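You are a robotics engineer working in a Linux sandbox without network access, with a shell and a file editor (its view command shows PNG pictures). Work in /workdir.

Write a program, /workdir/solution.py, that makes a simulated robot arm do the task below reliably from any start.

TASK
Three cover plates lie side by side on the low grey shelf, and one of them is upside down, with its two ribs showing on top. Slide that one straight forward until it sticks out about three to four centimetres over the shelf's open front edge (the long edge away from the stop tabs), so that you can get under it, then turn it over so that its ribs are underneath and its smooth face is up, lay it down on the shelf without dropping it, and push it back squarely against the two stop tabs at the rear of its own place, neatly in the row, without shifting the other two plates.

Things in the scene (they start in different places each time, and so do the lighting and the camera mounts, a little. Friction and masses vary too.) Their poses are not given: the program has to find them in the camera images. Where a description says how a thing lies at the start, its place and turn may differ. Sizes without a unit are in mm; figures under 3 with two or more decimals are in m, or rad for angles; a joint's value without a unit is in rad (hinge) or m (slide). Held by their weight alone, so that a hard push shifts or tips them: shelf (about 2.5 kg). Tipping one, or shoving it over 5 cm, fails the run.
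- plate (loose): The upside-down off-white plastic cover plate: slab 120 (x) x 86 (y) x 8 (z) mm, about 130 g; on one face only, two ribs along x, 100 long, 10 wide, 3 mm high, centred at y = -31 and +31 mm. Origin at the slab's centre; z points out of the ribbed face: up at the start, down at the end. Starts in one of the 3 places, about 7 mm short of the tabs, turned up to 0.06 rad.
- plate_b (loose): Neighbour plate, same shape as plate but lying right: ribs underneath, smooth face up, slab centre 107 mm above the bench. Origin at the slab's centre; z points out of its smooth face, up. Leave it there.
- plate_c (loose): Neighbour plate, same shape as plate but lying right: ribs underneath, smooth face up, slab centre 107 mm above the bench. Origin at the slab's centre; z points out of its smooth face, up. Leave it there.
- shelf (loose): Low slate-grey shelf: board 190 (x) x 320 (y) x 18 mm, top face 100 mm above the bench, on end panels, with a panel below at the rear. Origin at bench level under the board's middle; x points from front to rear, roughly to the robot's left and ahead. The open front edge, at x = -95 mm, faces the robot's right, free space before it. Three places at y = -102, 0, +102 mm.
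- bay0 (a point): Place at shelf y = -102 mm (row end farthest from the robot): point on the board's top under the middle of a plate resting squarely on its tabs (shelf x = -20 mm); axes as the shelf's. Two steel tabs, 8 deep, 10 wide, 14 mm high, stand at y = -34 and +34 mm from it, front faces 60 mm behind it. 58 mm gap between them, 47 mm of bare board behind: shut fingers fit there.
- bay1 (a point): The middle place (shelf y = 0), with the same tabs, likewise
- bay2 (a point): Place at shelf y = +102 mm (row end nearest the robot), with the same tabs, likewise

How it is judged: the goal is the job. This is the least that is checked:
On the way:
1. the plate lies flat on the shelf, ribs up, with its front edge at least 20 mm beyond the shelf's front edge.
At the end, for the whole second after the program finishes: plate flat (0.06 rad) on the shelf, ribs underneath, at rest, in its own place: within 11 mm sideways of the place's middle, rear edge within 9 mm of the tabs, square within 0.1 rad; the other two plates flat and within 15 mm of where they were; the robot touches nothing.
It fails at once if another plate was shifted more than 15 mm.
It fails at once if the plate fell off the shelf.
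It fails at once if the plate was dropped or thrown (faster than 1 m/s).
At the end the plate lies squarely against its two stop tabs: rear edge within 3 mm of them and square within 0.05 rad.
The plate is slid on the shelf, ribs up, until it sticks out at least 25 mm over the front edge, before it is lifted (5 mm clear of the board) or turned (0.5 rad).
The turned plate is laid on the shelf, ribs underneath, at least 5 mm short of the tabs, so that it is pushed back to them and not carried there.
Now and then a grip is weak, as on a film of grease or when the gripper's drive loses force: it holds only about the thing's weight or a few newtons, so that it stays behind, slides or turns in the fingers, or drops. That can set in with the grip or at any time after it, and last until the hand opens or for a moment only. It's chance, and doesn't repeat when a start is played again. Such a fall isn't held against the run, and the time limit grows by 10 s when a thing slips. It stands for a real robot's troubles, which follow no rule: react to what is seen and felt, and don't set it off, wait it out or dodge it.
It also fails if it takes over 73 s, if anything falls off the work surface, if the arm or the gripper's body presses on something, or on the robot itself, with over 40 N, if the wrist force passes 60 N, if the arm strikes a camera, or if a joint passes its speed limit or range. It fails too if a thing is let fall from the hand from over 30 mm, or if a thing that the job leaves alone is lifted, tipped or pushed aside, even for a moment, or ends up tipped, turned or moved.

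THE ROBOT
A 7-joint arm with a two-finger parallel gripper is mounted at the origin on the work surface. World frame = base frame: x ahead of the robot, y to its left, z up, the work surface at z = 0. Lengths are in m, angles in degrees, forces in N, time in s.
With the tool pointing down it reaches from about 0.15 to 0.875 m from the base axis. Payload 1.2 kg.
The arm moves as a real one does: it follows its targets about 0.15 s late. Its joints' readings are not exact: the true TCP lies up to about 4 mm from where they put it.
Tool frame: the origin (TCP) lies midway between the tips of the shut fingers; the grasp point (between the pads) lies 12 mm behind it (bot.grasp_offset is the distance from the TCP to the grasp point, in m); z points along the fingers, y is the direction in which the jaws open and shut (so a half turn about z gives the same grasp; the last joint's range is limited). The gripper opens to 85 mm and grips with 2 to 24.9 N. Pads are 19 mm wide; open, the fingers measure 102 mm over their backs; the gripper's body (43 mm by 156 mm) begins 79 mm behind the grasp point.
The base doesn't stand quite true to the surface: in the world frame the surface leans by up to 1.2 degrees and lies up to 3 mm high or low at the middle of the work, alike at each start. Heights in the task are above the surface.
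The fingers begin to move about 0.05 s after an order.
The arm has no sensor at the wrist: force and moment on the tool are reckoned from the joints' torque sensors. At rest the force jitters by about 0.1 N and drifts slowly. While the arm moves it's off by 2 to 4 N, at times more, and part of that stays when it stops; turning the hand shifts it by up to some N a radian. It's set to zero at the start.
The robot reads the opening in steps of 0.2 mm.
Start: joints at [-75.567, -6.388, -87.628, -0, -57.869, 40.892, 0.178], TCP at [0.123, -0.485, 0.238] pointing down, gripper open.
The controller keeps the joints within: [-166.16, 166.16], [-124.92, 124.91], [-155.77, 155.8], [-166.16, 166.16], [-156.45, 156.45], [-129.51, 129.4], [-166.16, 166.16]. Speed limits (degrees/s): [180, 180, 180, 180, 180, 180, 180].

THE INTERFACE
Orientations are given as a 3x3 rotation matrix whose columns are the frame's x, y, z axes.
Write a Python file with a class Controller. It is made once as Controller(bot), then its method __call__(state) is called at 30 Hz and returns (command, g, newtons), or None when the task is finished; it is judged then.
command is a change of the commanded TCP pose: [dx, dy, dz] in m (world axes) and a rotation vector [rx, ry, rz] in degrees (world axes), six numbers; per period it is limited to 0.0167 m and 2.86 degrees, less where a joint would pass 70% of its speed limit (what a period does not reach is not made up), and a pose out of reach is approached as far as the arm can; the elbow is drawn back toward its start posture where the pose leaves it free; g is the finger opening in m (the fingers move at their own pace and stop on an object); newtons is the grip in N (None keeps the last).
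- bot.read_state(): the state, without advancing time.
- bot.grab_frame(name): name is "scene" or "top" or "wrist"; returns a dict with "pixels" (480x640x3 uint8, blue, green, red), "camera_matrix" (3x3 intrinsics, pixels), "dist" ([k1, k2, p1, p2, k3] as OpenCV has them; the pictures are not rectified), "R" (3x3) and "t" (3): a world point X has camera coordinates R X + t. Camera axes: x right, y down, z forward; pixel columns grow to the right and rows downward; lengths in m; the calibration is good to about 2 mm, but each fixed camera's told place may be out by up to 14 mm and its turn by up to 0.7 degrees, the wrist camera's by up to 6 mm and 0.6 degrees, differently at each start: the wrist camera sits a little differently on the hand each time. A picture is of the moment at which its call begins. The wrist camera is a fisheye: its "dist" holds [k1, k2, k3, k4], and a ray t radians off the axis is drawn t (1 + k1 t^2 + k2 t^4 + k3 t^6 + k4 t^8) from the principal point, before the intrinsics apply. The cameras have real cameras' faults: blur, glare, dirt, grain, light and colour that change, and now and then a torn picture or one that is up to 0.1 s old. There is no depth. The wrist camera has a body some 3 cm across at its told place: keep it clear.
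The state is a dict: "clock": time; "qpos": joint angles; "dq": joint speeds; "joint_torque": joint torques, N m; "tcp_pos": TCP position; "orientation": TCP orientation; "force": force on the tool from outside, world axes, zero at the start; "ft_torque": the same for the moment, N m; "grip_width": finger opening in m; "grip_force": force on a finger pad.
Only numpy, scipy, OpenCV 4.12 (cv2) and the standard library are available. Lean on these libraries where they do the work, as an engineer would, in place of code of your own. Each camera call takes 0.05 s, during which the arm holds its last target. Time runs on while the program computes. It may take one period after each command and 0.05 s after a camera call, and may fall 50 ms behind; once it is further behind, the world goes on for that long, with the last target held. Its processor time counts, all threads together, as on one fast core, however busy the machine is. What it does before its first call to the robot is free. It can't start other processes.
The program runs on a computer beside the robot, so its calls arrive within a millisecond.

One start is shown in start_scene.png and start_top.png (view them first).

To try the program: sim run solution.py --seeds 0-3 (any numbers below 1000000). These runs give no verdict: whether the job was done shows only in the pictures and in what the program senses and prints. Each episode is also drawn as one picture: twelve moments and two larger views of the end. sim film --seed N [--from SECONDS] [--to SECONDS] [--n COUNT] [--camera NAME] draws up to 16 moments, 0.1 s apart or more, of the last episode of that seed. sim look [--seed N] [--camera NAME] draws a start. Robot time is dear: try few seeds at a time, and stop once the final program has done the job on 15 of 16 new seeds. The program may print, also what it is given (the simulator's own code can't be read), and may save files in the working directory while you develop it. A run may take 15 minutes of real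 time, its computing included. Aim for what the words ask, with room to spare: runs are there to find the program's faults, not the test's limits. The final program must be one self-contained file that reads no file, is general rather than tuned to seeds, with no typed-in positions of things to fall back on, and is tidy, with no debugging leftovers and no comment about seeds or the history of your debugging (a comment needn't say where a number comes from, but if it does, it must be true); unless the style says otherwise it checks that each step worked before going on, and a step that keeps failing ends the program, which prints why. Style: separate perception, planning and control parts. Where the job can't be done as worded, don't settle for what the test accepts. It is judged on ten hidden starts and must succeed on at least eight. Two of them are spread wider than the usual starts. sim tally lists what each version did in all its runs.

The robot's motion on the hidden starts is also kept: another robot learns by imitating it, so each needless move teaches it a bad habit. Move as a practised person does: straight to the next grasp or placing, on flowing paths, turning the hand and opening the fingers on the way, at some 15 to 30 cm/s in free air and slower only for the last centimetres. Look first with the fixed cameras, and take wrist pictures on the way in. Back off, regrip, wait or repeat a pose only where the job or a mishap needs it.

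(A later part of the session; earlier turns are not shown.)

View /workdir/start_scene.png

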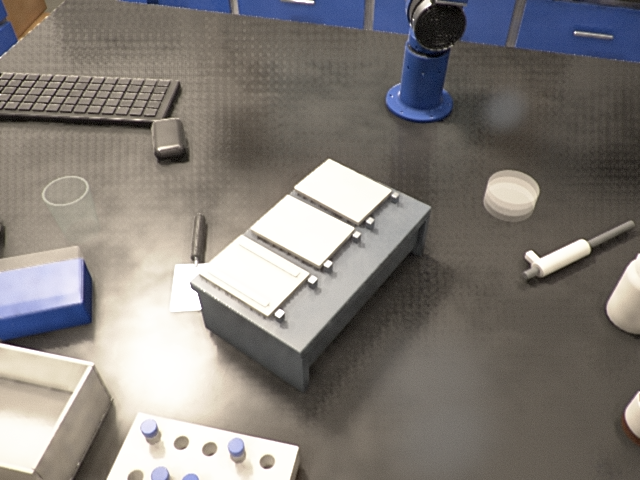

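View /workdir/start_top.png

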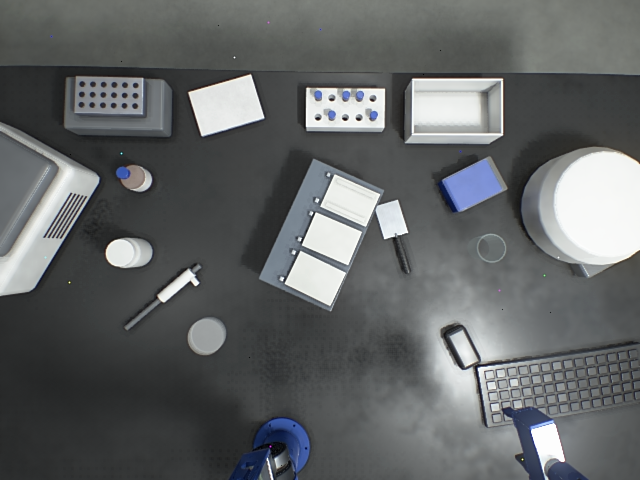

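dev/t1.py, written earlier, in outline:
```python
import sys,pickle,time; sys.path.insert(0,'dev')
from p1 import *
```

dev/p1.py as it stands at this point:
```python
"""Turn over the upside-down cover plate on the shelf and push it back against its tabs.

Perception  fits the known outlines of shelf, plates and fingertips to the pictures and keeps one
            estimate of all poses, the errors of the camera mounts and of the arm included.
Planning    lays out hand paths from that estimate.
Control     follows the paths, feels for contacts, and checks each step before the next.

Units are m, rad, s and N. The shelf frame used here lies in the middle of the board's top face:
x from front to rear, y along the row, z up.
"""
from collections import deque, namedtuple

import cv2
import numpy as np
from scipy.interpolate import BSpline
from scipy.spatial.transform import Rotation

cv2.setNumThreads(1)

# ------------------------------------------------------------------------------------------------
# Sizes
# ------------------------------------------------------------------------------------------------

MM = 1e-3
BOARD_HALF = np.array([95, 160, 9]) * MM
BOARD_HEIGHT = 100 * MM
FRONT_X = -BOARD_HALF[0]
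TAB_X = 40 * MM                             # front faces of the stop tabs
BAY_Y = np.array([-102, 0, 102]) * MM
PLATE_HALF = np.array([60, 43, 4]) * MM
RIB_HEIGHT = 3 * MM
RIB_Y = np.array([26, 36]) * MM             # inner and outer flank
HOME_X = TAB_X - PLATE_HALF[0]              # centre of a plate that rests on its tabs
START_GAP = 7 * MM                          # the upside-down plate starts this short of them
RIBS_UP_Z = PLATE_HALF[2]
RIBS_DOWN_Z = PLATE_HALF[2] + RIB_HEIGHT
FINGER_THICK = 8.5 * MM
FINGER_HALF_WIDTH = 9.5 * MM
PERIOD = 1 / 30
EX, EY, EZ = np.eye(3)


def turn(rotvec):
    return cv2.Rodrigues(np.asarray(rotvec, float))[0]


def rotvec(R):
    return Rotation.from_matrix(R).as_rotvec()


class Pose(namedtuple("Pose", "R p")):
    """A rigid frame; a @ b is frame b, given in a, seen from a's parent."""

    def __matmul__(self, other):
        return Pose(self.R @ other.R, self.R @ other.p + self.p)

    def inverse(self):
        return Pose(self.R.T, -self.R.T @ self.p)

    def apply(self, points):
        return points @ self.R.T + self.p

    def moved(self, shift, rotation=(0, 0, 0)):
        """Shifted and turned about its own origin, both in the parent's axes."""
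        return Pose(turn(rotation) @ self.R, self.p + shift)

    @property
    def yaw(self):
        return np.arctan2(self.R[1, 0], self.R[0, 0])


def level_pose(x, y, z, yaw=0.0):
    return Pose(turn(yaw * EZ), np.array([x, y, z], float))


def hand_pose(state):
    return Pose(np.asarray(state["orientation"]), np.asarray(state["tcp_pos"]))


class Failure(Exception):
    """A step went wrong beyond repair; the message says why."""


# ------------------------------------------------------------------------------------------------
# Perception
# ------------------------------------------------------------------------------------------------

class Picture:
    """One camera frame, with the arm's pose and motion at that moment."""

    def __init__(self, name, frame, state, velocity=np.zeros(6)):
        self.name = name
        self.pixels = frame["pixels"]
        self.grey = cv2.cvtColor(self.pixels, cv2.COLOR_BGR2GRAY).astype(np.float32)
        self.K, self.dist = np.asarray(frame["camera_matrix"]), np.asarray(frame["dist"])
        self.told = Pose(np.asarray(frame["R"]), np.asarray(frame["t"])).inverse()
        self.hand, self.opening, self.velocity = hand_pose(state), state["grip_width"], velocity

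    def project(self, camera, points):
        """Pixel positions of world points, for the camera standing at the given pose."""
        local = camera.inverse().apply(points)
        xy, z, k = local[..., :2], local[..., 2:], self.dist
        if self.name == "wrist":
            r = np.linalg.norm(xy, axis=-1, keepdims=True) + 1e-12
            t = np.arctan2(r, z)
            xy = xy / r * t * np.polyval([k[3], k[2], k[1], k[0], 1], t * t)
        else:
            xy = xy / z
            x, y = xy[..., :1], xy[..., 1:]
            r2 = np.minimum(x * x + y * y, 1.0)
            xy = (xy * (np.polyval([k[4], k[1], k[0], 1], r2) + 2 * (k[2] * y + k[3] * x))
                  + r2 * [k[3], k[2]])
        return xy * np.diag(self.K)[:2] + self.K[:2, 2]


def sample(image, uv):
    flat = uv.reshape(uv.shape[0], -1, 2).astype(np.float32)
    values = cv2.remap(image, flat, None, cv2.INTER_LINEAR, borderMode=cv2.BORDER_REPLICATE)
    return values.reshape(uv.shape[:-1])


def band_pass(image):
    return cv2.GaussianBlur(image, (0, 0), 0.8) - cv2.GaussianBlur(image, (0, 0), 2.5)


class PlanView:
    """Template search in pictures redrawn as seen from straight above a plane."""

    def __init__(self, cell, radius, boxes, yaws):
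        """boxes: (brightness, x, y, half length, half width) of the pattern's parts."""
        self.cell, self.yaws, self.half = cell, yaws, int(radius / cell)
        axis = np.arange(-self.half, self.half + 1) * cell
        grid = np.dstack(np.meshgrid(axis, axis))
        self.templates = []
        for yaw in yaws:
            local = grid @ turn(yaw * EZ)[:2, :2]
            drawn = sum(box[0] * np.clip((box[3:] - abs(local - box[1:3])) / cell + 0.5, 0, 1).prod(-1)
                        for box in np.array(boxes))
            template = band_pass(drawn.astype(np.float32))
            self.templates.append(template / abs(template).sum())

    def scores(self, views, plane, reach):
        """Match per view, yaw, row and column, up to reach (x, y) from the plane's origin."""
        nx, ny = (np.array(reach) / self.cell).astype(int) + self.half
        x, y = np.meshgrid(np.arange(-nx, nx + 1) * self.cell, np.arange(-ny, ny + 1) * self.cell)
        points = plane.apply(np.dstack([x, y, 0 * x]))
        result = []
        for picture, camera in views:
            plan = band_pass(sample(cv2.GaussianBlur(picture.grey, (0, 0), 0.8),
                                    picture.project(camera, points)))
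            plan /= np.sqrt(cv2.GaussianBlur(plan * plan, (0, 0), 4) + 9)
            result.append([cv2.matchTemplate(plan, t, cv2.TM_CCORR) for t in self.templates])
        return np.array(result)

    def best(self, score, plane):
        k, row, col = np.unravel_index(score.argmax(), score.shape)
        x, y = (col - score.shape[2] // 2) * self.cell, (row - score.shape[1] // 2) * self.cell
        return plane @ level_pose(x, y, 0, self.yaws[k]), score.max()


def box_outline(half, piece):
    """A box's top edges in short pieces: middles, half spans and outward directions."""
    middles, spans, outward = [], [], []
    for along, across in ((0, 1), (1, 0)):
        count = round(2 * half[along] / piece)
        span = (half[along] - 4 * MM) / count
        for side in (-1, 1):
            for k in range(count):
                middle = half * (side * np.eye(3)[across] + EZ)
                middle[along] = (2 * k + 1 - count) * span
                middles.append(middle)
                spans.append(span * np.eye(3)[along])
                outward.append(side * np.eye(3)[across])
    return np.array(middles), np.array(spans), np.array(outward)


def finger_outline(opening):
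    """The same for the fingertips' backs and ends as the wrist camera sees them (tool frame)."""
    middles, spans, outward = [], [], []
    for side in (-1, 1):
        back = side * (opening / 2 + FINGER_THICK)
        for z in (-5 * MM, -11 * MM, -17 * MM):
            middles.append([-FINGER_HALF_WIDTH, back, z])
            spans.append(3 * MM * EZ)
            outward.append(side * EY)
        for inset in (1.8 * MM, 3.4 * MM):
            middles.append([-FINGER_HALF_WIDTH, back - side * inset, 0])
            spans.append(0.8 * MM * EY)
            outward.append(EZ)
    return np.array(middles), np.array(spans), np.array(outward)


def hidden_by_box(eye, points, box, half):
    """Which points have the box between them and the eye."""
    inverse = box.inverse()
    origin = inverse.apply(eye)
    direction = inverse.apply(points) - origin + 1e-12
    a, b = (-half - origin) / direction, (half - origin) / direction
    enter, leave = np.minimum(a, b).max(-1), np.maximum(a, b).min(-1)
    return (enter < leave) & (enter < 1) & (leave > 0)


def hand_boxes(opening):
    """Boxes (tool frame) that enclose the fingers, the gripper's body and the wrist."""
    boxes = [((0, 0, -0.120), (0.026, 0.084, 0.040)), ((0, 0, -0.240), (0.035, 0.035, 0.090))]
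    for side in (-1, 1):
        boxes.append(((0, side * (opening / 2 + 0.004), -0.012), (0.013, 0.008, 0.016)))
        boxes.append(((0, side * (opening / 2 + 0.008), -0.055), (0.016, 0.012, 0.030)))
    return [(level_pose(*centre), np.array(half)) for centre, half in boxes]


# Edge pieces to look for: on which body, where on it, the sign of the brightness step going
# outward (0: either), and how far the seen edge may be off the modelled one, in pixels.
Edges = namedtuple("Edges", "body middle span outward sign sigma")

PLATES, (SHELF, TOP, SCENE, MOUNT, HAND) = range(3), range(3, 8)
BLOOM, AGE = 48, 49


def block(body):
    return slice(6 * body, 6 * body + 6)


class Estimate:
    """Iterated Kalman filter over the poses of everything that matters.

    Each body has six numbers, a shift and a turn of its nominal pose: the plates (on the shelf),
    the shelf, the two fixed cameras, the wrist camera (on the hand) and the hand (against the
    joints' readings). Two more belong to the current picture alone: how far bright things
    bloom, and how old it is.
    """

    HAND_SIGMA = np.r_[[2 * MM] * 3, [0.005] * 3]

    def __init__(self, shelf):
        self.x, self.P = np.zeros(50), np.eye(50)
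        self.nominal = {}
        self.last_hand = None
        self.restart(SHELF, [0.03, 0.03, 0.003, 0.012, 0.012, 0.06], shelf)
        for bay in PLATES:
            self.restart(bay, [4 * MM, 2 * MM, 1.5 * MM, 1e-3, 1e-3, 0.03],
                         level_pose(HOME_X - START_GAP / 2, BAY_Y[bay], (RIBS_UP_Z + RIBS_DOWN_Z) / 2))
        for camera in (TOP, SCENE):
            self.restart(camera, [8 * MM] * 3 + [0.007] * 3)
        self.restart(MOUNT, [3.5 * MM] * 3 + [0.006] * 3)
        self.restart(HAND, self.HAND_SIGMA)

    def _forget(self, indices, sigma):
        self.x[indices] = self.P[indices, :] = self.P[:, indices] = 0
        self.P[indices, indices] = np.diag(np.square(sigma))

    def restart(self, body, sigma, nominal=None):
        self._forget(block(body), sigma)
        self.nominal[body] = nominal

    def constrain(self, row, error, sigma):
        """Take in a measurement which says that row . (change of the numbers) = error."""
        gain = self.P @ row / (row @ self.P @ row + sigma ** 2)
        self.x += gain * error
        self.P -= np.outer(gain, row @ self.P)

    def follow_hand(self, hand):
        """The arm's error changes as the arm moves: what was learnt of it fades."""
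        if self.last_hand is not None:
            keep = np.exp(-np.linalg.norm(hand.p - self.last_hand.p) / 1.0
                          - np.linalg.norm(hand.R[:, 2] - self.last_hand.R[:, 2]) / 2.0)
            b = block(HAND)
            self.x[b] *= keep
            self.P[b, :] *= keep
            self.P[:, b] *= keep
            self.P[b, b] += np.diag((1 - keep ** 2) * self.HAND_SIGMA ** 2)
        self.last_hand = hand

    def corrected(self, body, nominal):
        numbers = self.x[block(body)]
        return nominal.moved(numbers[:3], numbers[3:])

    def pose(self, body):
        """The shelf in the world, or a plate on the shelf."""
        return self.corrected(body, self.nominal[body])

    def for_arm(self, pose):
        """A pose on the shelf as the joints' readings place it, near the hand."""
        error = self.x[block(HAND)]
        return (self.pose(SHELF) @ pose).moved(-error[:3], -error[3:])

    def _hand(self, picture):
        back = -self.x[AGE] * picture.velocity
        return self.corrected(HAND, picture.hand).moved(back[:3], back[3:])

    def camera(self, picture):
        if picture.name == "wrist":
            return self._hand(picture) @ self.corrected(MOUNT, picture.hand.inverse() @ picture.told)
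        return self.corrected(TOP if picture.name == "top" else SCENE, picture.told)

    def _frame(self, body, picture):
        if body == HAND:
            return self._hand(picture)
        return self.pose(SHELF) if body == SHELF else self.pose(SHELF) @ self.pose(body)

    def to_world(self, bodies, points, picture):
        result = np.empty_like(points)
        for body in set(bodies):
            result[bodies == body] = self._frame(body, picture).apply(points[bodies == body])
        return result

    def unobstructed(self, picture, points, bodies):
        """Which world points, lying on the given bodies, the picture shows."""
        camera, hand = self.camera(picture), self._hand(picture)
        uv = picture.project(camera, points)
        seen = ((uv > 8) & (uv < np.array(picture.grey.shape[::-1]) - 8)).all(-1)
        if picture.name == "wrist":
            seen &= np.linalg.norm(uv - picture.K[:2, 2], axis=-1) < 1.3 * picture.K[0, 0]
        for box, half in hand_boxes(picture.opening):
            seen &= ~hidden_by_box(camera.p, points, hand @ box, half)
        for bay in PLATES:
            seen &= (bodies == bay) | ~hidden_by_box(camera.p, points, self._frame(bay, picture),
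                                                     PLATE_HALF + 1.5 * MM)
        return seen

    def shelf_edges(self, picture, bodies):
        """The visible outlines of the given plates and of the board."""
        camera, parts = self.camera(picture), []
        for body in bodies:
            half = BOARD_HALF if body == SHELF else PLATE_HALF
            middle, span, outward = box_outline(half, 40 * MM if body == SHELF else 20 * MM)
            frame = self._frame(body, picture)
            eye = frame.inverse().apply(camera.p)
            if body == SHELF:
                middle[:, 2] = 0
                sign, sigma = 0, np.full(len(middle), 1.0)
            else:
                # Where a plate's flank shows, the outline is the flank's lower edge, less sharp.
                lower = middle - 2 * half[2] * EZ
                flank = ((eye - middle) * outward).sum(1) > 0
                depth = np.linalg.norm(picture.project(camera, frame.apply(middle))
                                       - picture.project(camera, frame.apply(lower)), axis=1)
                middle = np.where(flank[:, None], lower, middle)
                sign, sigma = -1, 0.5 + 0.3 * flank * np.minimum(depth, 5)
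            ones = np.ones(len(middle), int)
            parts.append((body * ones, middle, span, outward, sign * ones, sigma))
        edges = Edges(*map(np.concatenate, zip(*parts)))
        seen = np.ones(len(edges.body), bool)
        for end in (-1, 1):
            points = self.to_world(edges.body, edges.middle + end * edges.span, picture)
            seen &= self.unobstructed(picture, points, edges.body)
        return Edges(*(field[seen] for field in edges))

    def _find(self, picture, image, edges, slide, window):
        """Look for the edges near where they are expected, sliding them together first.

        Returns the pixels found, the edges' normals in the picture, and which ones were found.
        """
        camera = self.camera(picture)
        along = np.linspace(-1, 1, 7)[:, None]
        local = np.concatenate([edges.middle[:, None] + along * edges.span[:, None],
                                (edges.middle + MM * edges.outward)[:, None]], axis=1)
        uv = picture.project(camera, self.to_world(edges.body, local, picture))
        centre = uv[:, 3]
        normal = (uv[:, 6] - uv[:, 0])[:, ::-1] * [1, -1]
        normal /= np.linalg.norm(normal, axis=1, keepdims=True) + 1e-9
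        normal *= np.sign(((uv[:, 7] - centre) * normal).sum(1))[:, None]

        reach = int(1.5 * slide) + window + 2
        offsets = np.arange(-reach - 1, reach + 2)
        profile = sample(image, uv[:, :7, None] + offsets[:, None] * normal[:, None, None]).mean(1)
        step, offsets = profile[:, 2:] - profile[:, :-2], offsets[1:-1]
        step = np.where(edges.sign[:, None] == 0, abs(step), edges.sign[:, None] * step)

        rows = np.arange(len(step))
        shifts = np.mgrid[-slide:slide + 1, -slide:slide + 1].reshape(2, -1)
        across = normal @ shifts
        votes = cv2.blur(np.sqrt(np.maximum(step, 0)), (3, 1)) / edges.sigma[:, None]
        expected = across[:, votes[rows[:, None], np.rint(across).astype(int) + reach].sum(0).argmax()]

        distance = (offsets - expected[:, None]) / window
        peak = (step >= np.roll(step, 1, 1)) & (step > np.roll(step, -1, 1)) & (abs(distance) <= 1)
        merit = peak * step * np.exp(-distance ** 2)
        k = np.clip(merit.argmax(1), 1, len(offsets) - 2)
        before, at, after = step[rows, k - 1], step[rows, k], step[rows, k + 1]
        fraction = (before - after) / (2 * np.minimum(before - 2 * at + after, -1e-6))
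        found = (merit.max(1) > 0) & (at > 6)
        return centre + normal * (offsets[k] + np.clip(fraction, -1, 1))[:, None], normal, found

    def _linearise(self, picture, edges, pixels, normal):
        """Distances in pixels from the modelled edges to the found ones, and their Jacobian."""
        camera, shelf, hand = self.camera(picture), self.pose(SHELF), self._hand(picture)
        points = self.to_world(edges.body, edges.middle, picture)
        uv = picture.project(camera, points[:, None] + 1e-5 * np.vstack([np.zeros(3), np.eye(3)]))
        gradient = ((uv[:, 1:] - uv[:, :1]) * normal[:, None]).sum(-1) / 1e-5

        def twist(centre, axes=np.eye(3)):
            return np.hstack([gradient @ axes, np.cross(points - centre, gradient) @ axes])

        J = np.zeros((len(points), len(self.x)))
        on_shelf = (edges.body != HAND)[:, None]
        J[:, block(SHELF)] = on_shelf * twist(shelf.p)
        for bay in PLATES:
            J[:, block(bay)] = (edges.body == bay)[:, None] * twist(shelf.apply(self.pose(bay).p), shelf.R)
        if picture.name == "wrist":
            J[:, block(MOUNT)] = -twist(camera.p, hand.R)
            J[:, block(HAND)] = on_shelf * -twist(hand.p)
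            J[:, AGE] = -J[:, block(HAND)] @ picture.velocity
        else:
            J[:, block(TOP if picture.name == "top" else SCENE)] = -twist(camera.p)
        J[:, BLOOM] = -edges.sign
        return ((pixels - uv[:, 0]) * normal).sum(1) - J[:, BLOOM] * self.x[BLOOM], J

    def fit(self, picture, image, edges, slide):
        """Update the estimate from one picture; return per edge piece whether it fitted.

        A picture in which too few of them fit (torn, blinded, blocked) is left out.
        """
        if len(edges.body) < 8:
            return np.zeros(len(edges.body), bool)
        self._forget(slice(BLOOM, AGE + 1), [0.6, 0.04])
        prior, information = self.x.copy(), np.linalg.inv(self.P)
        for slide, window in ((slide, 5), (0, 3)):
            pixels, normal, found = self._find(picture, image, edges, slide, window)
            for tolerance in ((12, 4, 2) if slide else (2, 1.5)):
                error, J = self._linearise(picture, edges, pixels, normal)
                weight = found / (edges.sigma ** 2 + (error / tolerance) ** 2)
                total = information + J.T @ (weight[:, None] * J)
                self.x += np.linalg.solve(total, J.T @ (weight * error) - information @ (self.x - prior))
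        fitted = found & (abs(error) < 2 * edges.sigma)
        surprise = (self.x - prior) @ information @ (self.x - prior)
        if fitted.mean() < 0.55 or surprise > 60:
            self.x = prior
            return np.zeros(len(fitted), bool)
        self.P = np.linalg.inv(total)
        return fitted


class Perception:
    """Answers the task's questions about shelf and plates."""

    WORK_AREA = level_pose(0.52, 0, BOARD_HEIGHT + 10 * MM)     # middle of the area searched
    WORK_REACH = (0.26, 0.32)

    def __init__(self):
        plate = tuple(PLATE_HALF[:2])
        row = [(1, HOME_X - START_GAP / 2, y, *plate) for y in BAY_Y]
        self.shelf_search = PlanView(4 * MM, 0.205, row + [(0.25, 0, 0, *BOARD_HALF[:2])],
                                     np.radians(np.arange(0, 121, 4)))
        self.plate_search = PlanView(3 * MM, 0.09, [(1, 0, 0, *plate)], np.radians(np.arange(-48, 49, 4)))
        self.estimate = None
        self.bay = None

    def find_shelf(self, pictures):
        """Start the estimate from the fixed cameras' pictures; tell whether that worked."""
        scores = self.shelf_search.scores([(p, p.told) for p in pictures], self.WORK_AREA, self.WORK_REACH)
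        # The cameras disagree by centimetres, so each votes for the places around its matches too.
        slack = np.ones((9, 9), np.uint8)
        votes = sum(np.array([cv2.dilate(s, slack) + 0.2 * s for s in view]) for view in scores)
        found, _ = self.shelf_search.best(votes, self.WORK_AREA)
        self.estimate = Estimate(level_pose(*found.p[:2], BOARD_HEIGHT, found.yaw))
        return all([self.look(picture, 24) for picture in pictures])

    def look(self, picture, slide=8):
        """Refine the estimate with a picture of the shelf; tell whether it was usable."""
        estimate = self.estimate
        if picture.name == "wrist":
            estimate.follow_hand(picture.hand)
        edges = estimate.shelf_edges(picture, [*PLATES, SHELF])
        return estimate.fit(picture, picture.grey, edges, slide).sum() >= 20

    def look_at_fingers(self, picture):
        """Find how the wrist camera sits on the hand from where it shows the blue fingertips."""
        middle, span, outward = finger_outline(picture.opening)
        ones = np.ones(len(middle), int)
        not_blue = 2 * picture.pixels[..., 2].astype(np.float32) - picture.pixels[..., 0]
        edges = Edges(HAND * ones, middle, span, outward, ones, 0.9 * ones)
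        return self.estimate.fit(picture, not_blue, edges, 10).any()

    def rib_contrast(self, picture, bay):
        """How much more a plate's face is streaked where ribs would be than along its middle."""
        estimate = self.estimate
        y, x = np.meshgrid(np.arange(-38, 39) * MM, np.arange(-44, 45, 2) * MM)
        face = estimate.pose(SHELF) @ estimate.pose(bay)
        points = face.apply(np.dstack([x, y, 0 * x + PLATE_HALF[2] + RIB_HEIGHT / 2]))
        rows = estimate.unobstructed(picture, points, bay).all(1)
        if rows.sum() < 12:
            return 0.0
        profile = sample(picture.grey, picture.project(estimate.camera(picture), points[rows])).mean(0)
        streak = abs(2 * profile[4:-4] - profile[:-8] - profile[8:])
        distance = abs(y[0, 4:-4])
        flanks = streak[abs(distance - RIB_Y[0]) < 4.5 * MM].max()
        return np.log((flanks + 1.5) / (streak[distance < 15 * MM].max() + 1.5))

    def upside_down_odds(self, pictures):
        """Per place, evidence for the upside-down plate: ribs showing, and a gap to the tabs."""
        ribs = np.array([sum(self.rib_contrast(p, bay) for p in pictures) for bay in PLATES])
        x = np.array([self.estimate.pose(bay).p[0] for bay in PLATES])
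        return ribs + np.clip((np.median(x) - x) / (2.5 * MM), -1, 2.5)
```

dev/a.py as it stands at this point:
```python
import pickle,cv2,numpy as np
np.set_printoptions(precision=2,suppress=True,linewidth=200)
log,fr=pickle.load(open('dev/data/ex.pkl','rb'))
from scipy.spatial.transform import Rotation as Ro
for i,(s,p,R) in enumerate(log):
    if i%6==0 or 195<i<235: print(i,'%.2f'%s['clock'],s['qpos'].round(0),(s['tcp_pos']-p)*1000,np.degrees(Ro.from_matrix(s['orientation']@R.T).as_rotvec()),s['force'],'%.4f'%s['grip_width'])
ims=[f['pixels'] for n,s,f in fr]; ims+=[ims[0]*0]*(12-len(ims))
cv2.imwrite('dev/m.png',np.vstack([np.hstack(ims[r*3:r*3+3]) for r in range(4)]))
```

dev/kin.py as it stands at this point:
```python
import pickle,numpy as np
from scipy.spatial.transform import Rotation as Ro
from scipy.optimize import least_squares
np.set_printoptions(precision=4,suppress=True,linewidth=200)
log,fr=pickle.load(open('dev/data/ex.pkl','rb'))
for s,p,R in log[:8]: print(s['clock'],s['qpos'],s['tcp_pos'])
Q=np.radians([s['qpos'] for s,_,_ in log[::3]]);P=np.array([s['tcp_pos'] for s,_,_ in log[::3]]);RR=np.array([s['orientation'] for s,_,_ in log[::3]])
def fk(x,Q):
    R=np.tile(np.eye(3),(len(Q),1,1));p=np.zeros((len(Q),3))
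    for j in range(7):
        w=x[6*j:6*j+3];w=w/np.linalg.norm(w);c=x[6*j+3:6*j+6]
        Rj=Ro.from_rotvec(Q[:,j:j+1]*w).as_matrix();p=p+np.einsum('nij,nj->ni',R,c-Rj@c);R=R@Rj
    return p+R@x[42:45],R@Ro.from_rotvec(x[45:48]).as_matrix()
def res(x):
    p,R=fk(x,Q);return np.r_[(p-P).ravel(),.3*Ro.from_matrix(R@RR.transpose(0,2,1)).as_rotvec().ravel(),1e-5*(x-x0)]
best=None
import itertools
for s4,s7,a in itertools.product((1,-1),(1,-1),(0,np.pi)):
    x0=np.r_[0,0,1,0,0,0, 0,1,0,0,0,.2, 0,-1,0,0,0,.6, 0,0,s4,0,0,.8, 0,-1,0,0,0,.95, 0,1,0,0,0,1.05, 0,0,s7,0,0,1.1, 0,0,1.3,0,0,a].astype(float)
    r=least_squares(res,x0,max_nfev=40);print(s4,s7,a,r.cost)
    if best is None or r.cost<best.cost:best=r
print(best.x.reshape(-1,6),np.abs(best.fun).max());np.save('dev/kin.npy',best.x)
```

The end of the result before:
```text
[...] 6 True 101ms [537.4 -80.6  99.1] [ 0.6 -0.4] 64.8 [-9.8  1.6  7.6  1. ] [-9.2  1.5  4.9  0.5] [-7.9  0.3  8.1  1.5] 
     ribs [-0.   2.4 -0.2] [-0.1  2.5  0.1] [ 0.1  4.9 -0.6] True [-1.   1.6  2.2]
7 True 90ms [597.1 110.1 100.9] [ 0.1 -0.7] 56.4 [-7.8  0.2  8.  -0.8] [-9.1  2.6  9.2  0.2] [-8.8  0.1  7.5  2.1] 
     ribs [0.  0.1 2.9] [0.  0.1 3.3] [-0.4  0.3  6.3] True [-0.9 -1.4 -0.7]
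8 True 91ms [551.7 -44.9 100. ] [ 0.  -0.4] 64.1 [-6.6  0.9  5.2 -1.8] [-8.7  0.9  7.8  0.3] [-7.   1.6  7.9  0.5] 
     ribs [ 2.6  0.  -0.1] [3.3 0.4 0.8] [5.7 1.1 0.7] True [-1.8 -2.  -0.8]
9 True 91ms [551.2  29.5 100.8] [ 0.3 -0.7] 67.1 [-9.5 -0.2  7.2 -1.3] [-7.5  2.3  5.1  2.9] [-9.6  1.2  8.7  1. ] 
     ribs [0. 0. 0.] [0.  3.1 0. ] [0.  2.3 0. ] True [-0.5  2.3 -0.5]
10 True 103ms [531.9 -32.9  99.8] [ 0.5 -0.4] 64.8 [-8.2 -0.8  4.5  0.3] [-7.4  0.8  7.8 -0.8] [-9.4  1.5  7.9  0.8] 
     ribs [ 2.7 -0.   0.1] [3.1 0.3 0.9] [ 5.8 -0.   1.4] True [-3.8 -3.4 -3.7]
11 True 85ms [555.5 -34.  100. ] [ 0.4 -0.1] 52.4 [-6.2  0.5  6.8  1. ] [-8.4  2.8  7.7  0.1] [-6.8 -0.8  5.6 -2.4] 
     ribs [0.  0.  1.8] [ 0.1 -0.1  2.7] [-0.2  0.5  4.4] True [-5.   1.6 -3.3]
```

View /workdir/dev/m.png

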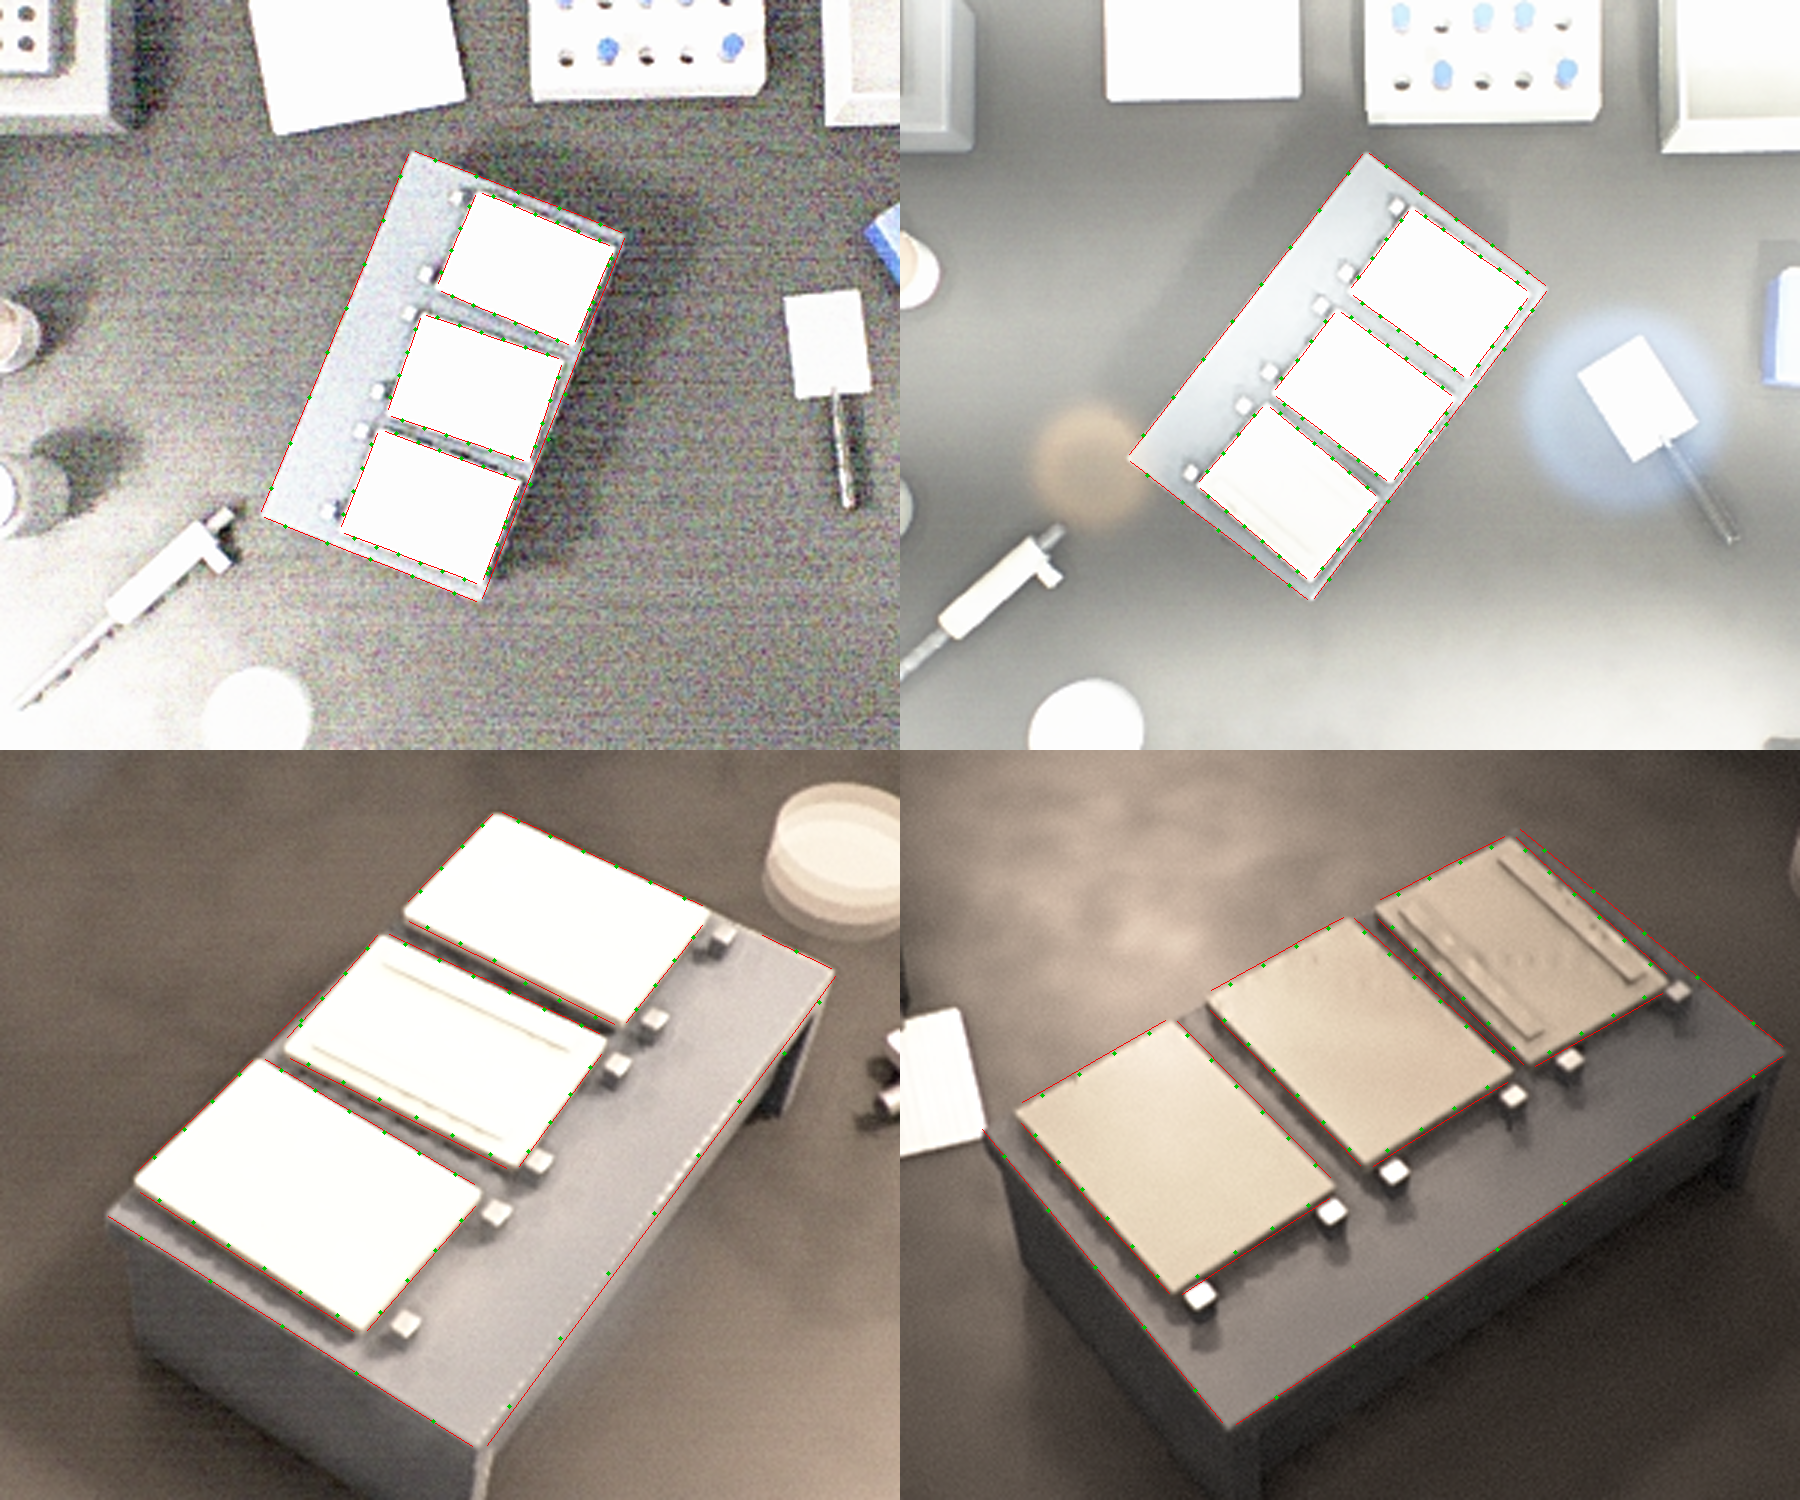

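```bash
cd /workdir; python3 - <<'E'
s=open('dev/p1.py').read()
s=s.replace("[4 * MM, 2 * MM, 1.5 * MM, 1e-3, 1e-3, 0.03]","[2 * MM, 2 * MM, 1.5 * MM, 1e-3, 1e-3, 0.03]").replace("START_GAP / 2","START_GAP").replace("# the upside-down plate starts this short of them","# the plates start about this short of them")
s=s[:s.index("    def upside_down_odds")]
open('dev/p1.py','w').write(s)
E
cat > dev/t2.py <<'E'
from t1 import *
P=Perception(); d=pickle.load(open('dev/data/s0.pkl','rb')); log,fr=pickle.load(open('dev/data/ex.pkl','rb'))
P.find_shelf([Picture(n,d[n][0],d['state']) for n in('top','scene')]); e=P.estimate
def show(t): print(t,e.for_arm(level_pose(0,0,0)).p*1e3,np.degrees(e.x[21:24]),'mount',e.x[36:39]*1e3,'hand',e.x[42:45]*1e3,*[np.r_[(e.pose(b).p-[HOME_X,BAY_Y[b],0])*1e3,np.degrees(e.pose(b).yaw)] for b in PLATES])
show('');ims=[]
print(P.look_at_fingers(Picture('wrist',d['wrist'][0],d['state'])));show('fing')
for n,s,f in fr[:7]:
    p=Picture(n,f,s);t0=time.process_time();ok=P.look(p,16);show('%s %s %.0fms'%(n,ok,(time.process_time()-t0)*1e3))
    if n=='wrist':
        print(P.look_at_fingers(p),[round(P.rib_contrast(p,b),1) for b in PLATES]);show('fing');ims.append(draw(e,p,z=3))
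print(e.for_arm(level_pose(.07,-.102,0)).p*1e3)
cv2.imwrite('dev/m.png',np.vstack([np.hstack(ims[:2]),np.hstack(ims[2:])]))
E
python3 dev/t2.py
cat > dev/ik.py <<'E'
import numpy as np
from scipy.spatial.transform import Rotation as Ro
np.set_printoptions(precision=0,suppress=True,linewidth=200)
x=np.load('dev/kin.npy').reshape(-1,6); q0=np.radians([-75.567,-6.388,-87.628,0,-57.869,40.892,.178])
def fk(q):
    R=np.eye(3);p=np.zeros(3);ax=[]
    for j in range(7):
        w=x[j,:3]/np.linalg.norm(x[j,:3]);c=x[j,3:];ax.append((R@w,p+R@c));Rj=Ro.from_rotvec(q[j]*w).as_matrix();p=p+R@(c-Rj@c);R=R@Rj
    p=p+R@x[7,:3];return p,R,np.array([np.r_[np.cross(w,p-c),w] for w,c in ax]).T,ax
def ik(q,p,R,n=3):
    for _ in range(n):
        pp,RR,J,_a=fk(q);Ji=np.linalg.pinv(J);q=q+Ji@np.r_[p-pp,Ro.from_matrix(R@RR.T).as_rotvec()]+.3*(np.eye(7)-Ji@J)@(q0-q)
    return q
def go(q,p,R):
    p0,R0,_,_=fk(q);w=Ro.from_matrix(R@R0.T).as_rotvec()
    for u in np.linspace(0,1,25): q=ik(q,p0+u*(p-p0),Ro.from_rotvec(u*w).as_matrix()@R0,2)
    return q
def case(o,yaw,by,z=.104,xx=-.102):
    S=Ro.from_euler('z',yaw,degrees=True).as_matrix(); W=lambda x,y,z:np.r_[o,0]+S@[x,y,z]
    Rd=S@np.array([[0,1,0],[1,0,0],[0,0,-1.]]).T; Rh=Ro.from_rotvec(S[:,1]*-np.pi/2).as_matrix()@Rd
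    q=go(q0,W(.05,by,.1),Rd);q1=q;q=go(q,W(xx,by,z),Rh);q2=q;ax=fk(q)[3]
    for k in(1,2):q=go(q,W(xx,by,z),Ro.from_rotvec(S[:,0]*np.pi/2*k).as_matrix()@Rh)
    print(o,yaw,by,np.degrees(q1)[[0,6]],np.degrees(q2),np.degrees(q),ax[5][1]*1e3,ax[4][1]*1e3)
case((.528,.006),52,-.102,.17,-.14)
for o in((.5,-.12),(.62,-.12),(.5,.13),(.62,.13)):
    for yaw in(45,75):
        for by in(-.102,.102):case(o,yaw,by)
E
python3 dev/ik.py
```

View /workdir/dev/m.png

```text
 [535.2   9.4 100.5] [ 0.8  0.3 -0.6] mount [0. 0. 0.] hand [0. 0. 0.] [-8.6  1.6  4.8  1.8] [-8.2  3.3  7.  -1.3] [-8.5 -0.3  6.9 -0.8]
True
fing [535.2   9.4 100.5] [ 0.8  0.3 -0.6] mount [-3.5  1.7 -0.2] hand [0. 0. 0.] [-8.6  1.6  4.8  1.8] [-8.2  3.3  7.  -1.3] [-8.5 -0.3  6.9 -0.8]
wrist True 8ms [536.8   8.1 101.9] [ 0.7  0.2 -0.7] mount [-3.5  1.8  0.1] hand [-0.1  0.1 -0.5] [-8.4  1.4  5.1  1.8] [-8.2  3.2  7.2 -1.3] [-8.6 -0.4  7.  -0.8]
True [np.float32(2.8), 0.0, 0.0]
fing [537.    8.  101.9] [ 0.7  0.2 -0.7] mount [-3.7  1.8  0.1] hand [-0.1  0.1 -0.5] [-8.4  1.4  5.1  1.8] [-8.2  3.2  7.2 -1.3] [-8.6 -0.4  7.  -0.8]
wrist True 10ms [535.    7.3 101.3] [ 0.7  0.2 -0.7] mount [-4.1  2.5  0.2] hand [ 0.5  0.3 -0.2] [-8.1  1.4  5.2  1.9] [-8.   3.1  7.2 -1.2] [-8.5 -0.4  7.  -0.7]
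True [np.float32(3.8), 0.0, 0.0]
fing [534.9   7.4 101.4] [ 0.7  0.2 -0.7] mount [-4.   2.4  0.1] hand [ 0.5  0.3 -0.3] [-8.1  1.4  5.2  1.9] [-8.   3.1  7.2 -1.2] [-8.6 -0.4  7.  -0.7]
scene True 9ms [534.9   7.3 101.3] [ 0.8  0.2 -0.7] mount [-4.   2.4  0.1] hand [ 0.5  0.3 -0.2] [-8.1  1.5  5.4  1.8] [-8.   3.2  7.3 -1.2] [-8.5 -0.4  7.  -0.8]
wrist True 10ms [537.1   8.1 101.4] [ 0.8 -0.2 -0.7] mount [-3.9  2.4 -0.4] hand [-0.7 -0.4 -0.3] [-7.8  1.2  6.1  1.8] [-7.9  3.   7.7 -1.3] [-8.4 -0.5  7.3 -0.8]
True [np.float32(2.0), 0.0, 0.0]
fing [537.1   7.9 101.3] [ 0.8 -0.2 -0.7] mount [-4.1  2.3 -0.7] hand [-0.6 -0.4 -0.2] [-7.8  1.2  6.1  1.8] [-7.9  3.   7.7 -1.3] [-8.4 -0.5  7.3 -0.8]
scene True 12ms [537.1   7.9 101.3] [ 0.8 -0.2 -0.7] mount [-4.1  2.3 -0.7] hand [-0.6 -0.4 -0.2] [-7.8  1.3  6.   1.8] [-7.9  3.1  7.9 -1.4] [-8.4 -0.4  7.4 -0.8]
top True 12ms [537.2   8.  101.4] [ 0.8 -0.1 -0.7] mount [-4.1  2.3 -0.7] hand [-0.6 -0.4 -0.2] [-7.9  1.3  6.   1.9] [-7.9  3.   8.1 -1.3] [-8.4 -0.6  7.7 -0.8]
wrist True 11ms [536.2   5.9 101.1] [ 0.8  0.2 -0.6] mount [-3.7  3.9 -0.5] hand [-0.6  0.3  0.2] [-8.   1.3  6.   1.8] [-7.5  2.7  8.8 -1.4] [-7.6 -1.3  9.2 -0.9]
True [0.0, 0.0, np.float32(0.2)]
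fing [536.2   5.9 101.1] [ 0.8  0.2 -0.6] mount [-3.7  3.9 -0.5] hand [-0.6  0.3  0.1] [-8.   1.3  6.   1.8] [-7.5  2.7  8.8 -1.4] [-7.6 -1.3  9.2 -0.9]
[659.6  -2.9 100.6]
(0.528, 0.006) 52 -0.102 [-1. 37.] [ -63.   24. -107.   73.  -63.   45.  -44.] [ -63.   25. -106.   73.  -67.   41.  136.] [ 338. -405.  171.] [ 226. -437.  238.]
(0.5, -0.12) 45 -0.102 [-14.  31.] [ -70.   35. -101.   71.  -60.   47.  -49.] [ -71.   35. -100.   71.  -62.   45.  131.] [ 288. -478.  105.] [ 177. -497.  179.]
(0.5, -0.12) 45 0.102 [-1. 44.] [ -83.   15. -128.   58.  -65.   47.  -60.] [ -84.   20. -125.   56.  -75.   36.  118.] [ 144. -334.  105.] [  44. -364.  190.]
(0.5, -0.12) 75 -0.102 [-9.  6.] [-56.  54. -68.  66. -58.  65. -39.] [-55.  52. -70.  66. -52.  71. 141.] [ 495. -536.  105.] [ 389. -566.  182.]
(0.5, -0.12) 75 0.102 [-6.  9.] [-68.  37. -93.  49. -67.  61. -55.] [-68.  37. -93.  49. -66.  61. 125.] [ 298. -483.  105.] [ 216. -530.  200.]
(0.62, -0.12) 45 -0.102 [-12.  33.] [-60.  41. -91.  80. -57.  44. -44.] [-60.  41. -92.  80. -56.  44. 136.] [ 408. -478.  105.] [ 292. -499.  170.]
(0.62, -0.12) 45 0.102 [-1. 44.] [ -67.   21. -123.   72.  -61.   41.  -56.] [ -68.   24. -120.   71.  -70.   33.  123.] [ 264. -334.  105.] [ 157. -370.  178.]
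(0.62, -0.12) 75 -0.102 [-8.  7.] [-48.  64. -51.  74. -50.  70. -30.] [-47.  62. -55.  74. -42.  76. 149.] [ 615. -536.  105.] [ 497. -553.  168.]
(0.62, -0.12) 75 0.102 [-5. 10.] [-59.  44. -83.  60. -63.  60. -47.] [-58.  43. -84.  60. -60.  63. 133.] [ 418. -483.  105.] [ 324. -528.  189.]
(0.5, 0.13) 45 -0.102 [ 9. 54.] [ -57.   14. -134.   80.  -60.   36.  -59.] [ -59.   20. -131.   78.  -74.   23.  119.] [ 288. -228.  105.] [ 182. -276.  172.]
(0.5, 0.13) 45 0.102 [27. 72.] [ -74.  -18. -164.   65.  -70.   36.  -60.] [ -75.   12. -154.   60.  -90.    6.  102.] [144. -84. 105.] [  39. -134.  173.]
(0.5, 0.13) 75 -0.102 [14. 29.] [-41.  37. -98.  71. -62.  47. -48.] [-41.  37. -98.  71. -63.  46. 132.] [ 495. -286.  105.] [ 408. -358.  178.]
(0.5, 0.13) 75 0.102 [26. 41.] [ -54.   18. -126.   57.  -66.   46.  -60.] [ -55.   22. -123.   56.  -75.   37.  119.] [ 298. -233.  105.] [ 227. -311.  189.]
(0.62, 0.13) 45 -0.102 [ 7. 52.] [ -43.   24. -121.   91.  -57.   32.  -55.] [ -45.   27. -119.   90.  -66.   24.  124.] [ 408. -228.  105.] [ 299. -280.  164.]
(0.62, 0.13) 45 0.102 [22. 67.] [ -43.    2. -151.   92.  -60.   29.  -63.] [ -47.   15. -146.   88.  -81.    9.  108.] [264. -84. 105.] [ 160. -146.  163.]
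(0.62, 0.13) 75 -0.102 [12. 27.] [-34.  47. -81.  78. -57.  48. -40.] [-34.  46. -82.  78. -55.  50. 140.] [ 615. -286.  105.] [ 518. -353.  169.]
(0.62, 0.13) 75 0.102 [21. 36.] [ -43.   27. -113.   68.  -63.   44.  -54.] [ -43.   29. -111.   68.  -69.   39.  126.] [ 418. -233.  105.] [ 340. -312.  180.]
```

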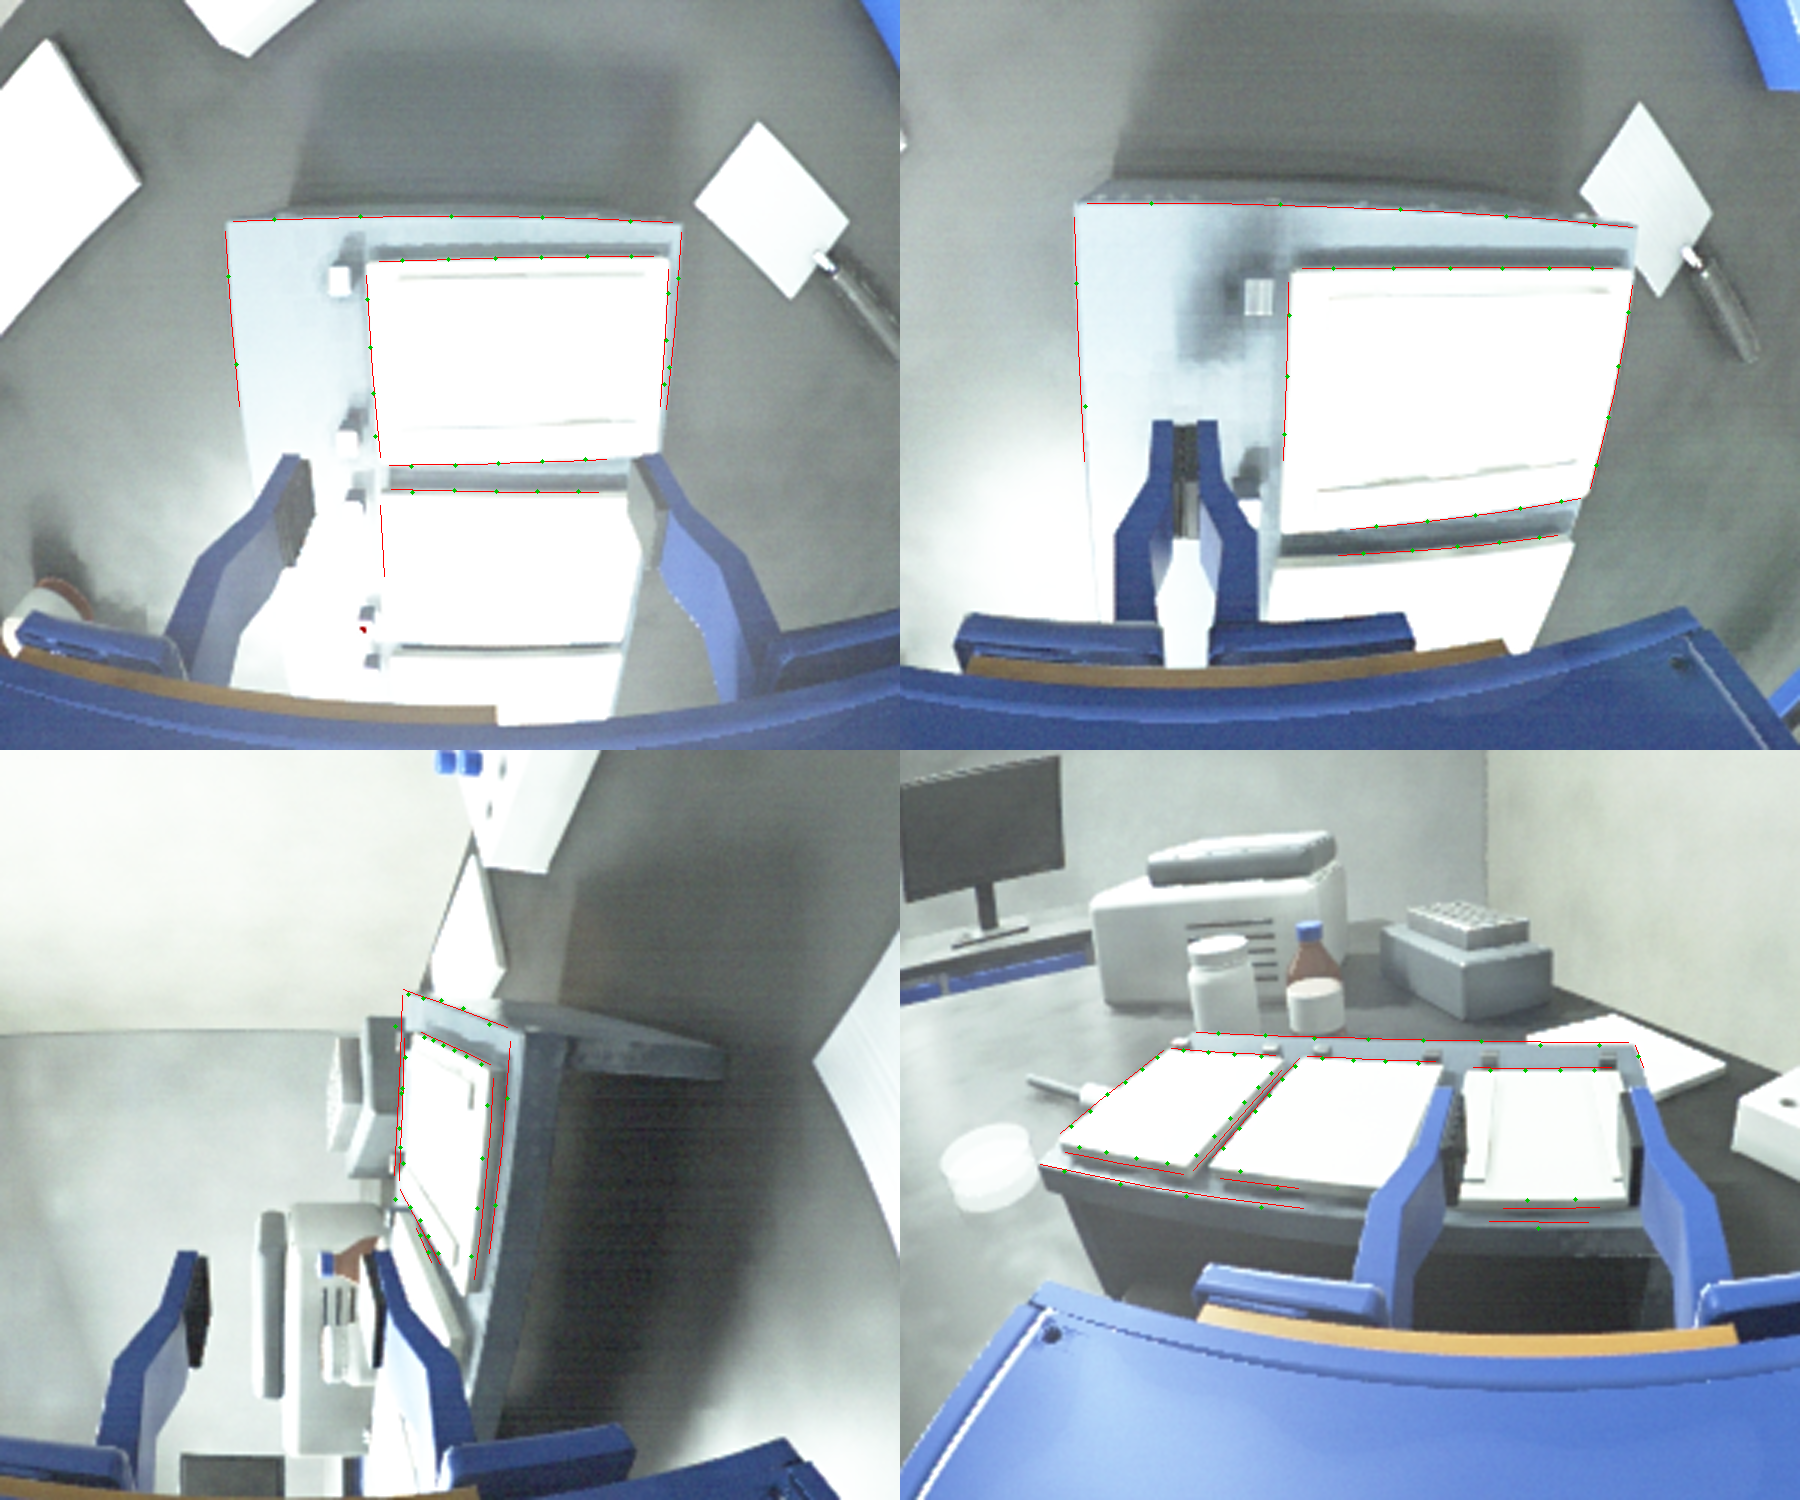

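```bash
cd /workdir; cat > dev/lag.py <<'E'
import pickle,numpy as np
from scipy.optimize import least_squares
np.set_printoptions(precision=1,suppress=True,linewidth=200)
log,fr=pickle.load(open('dev/data/ex.pkl','rb'))
t=np.array([s['clock'] for s,_,_ in log]);P=np.array([s['tcp_pos'] for s,_,_ in log]);C=np.array([p for _,p,_ in log])
ok=np.r_[15:205,240:395]
def pred(x):
    return np.mean([np.array([np.interp(t-d,t,C[:,k]) for k in range(3)]).T for d in x[0]+x[1]*np.linspace(-1,1,5)],0)+x[2:5]
r=least_squares(lambda x:(pred(x)-P)[ok].ravel(),[.15,.05,0,0,0]);print(r.x*1e3)
e=(P-pred(r.x))*1e3
for i in list(range(0,205,7))+list(range(235,395,7)):print(i,e[i])
E
python3 dev/lag.py
```

```text
[163.3  23.3  -1.   -3.6   4.4]
0 [ 0.8  3.4 -4.4]
7 [-0.4  2.1 -2.8]
14 [ 0.5  0.5 -0.2]
21 [ 0.2 -0.2  0.4]
28 [ 0.1 -0.8  0.6]
35 [-0.1 -1.2  0.7]
42 [-1.5  3.2 -0.7]
49 [-2.3  2.4 -1.2]
56 [-2.7  2.4 -1.1]
63 [-3.3  2.8 -1.1]
70 [-3.6  3.4 -1.2]
77 [-2.3  1.8 -0.3]
84 [-0.5  0.3  0.1]
91 [0.2 0.2 0.4]
98 [-0.3  0.1  0.6]
105 [1.9 0.2 2.9]
112 [0.5 0.1 1.4]
119 [-0.2 -0.1  0.3]
126 [-0.8  0.1 -1. ]
133 [-0.3  0.1 -0.6]
140 [0.5 0.1 0.6]
147 [1.2 0.3 1.5]
154 [2.  0.3 2.5]
161 [0.8 0.3 0.9]
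168 [0.5 0.3 0.5]
175 [0.4 0.3 0.4]
182 [0.4 0.3 0.4]
189 [0.4 0.3 0.4]
196 [0.4 0.3 0.3]
203 [0.4 0.4 0.4]
235 [-5.1  0.4 -7.1]
242 [ 0.7  0.3 -3. ]
249 [0.4 1.5 0.6]
256 [-0.8  1.4  1.5]
263 [-0.8  0.1  1.4]
270 [-1.  -0.6  0.8]
277 [-1.2 -0.4 -0.6]
284 [ 0.3 -1.8 -0.1]
291 [ 1.5 -5.3 -2.1]
298 [ 1.3 -6.6 -3.2]
305 [ 0.3 -4.5 -5.4]
312 [ 0.3 -2.  -2.4]
319 [ 1.2  2.7 -0. ]
326 [0.7 1.2 0.2]
333 [0.5 0.5 0.2]
340 [0.4 0.5 0.3]
347 [0.3 0.1 0.3]
354 [ 0.1 -0.5  0.3]
361 [ 0.1 -0.7  0.4]
368 [ 0.4 -1.1  0.5]
375 [ 0.4 -0.9  0.7]
382 [0.4 0.3 0.4]
389 [0.5 0.4 0.3]
```

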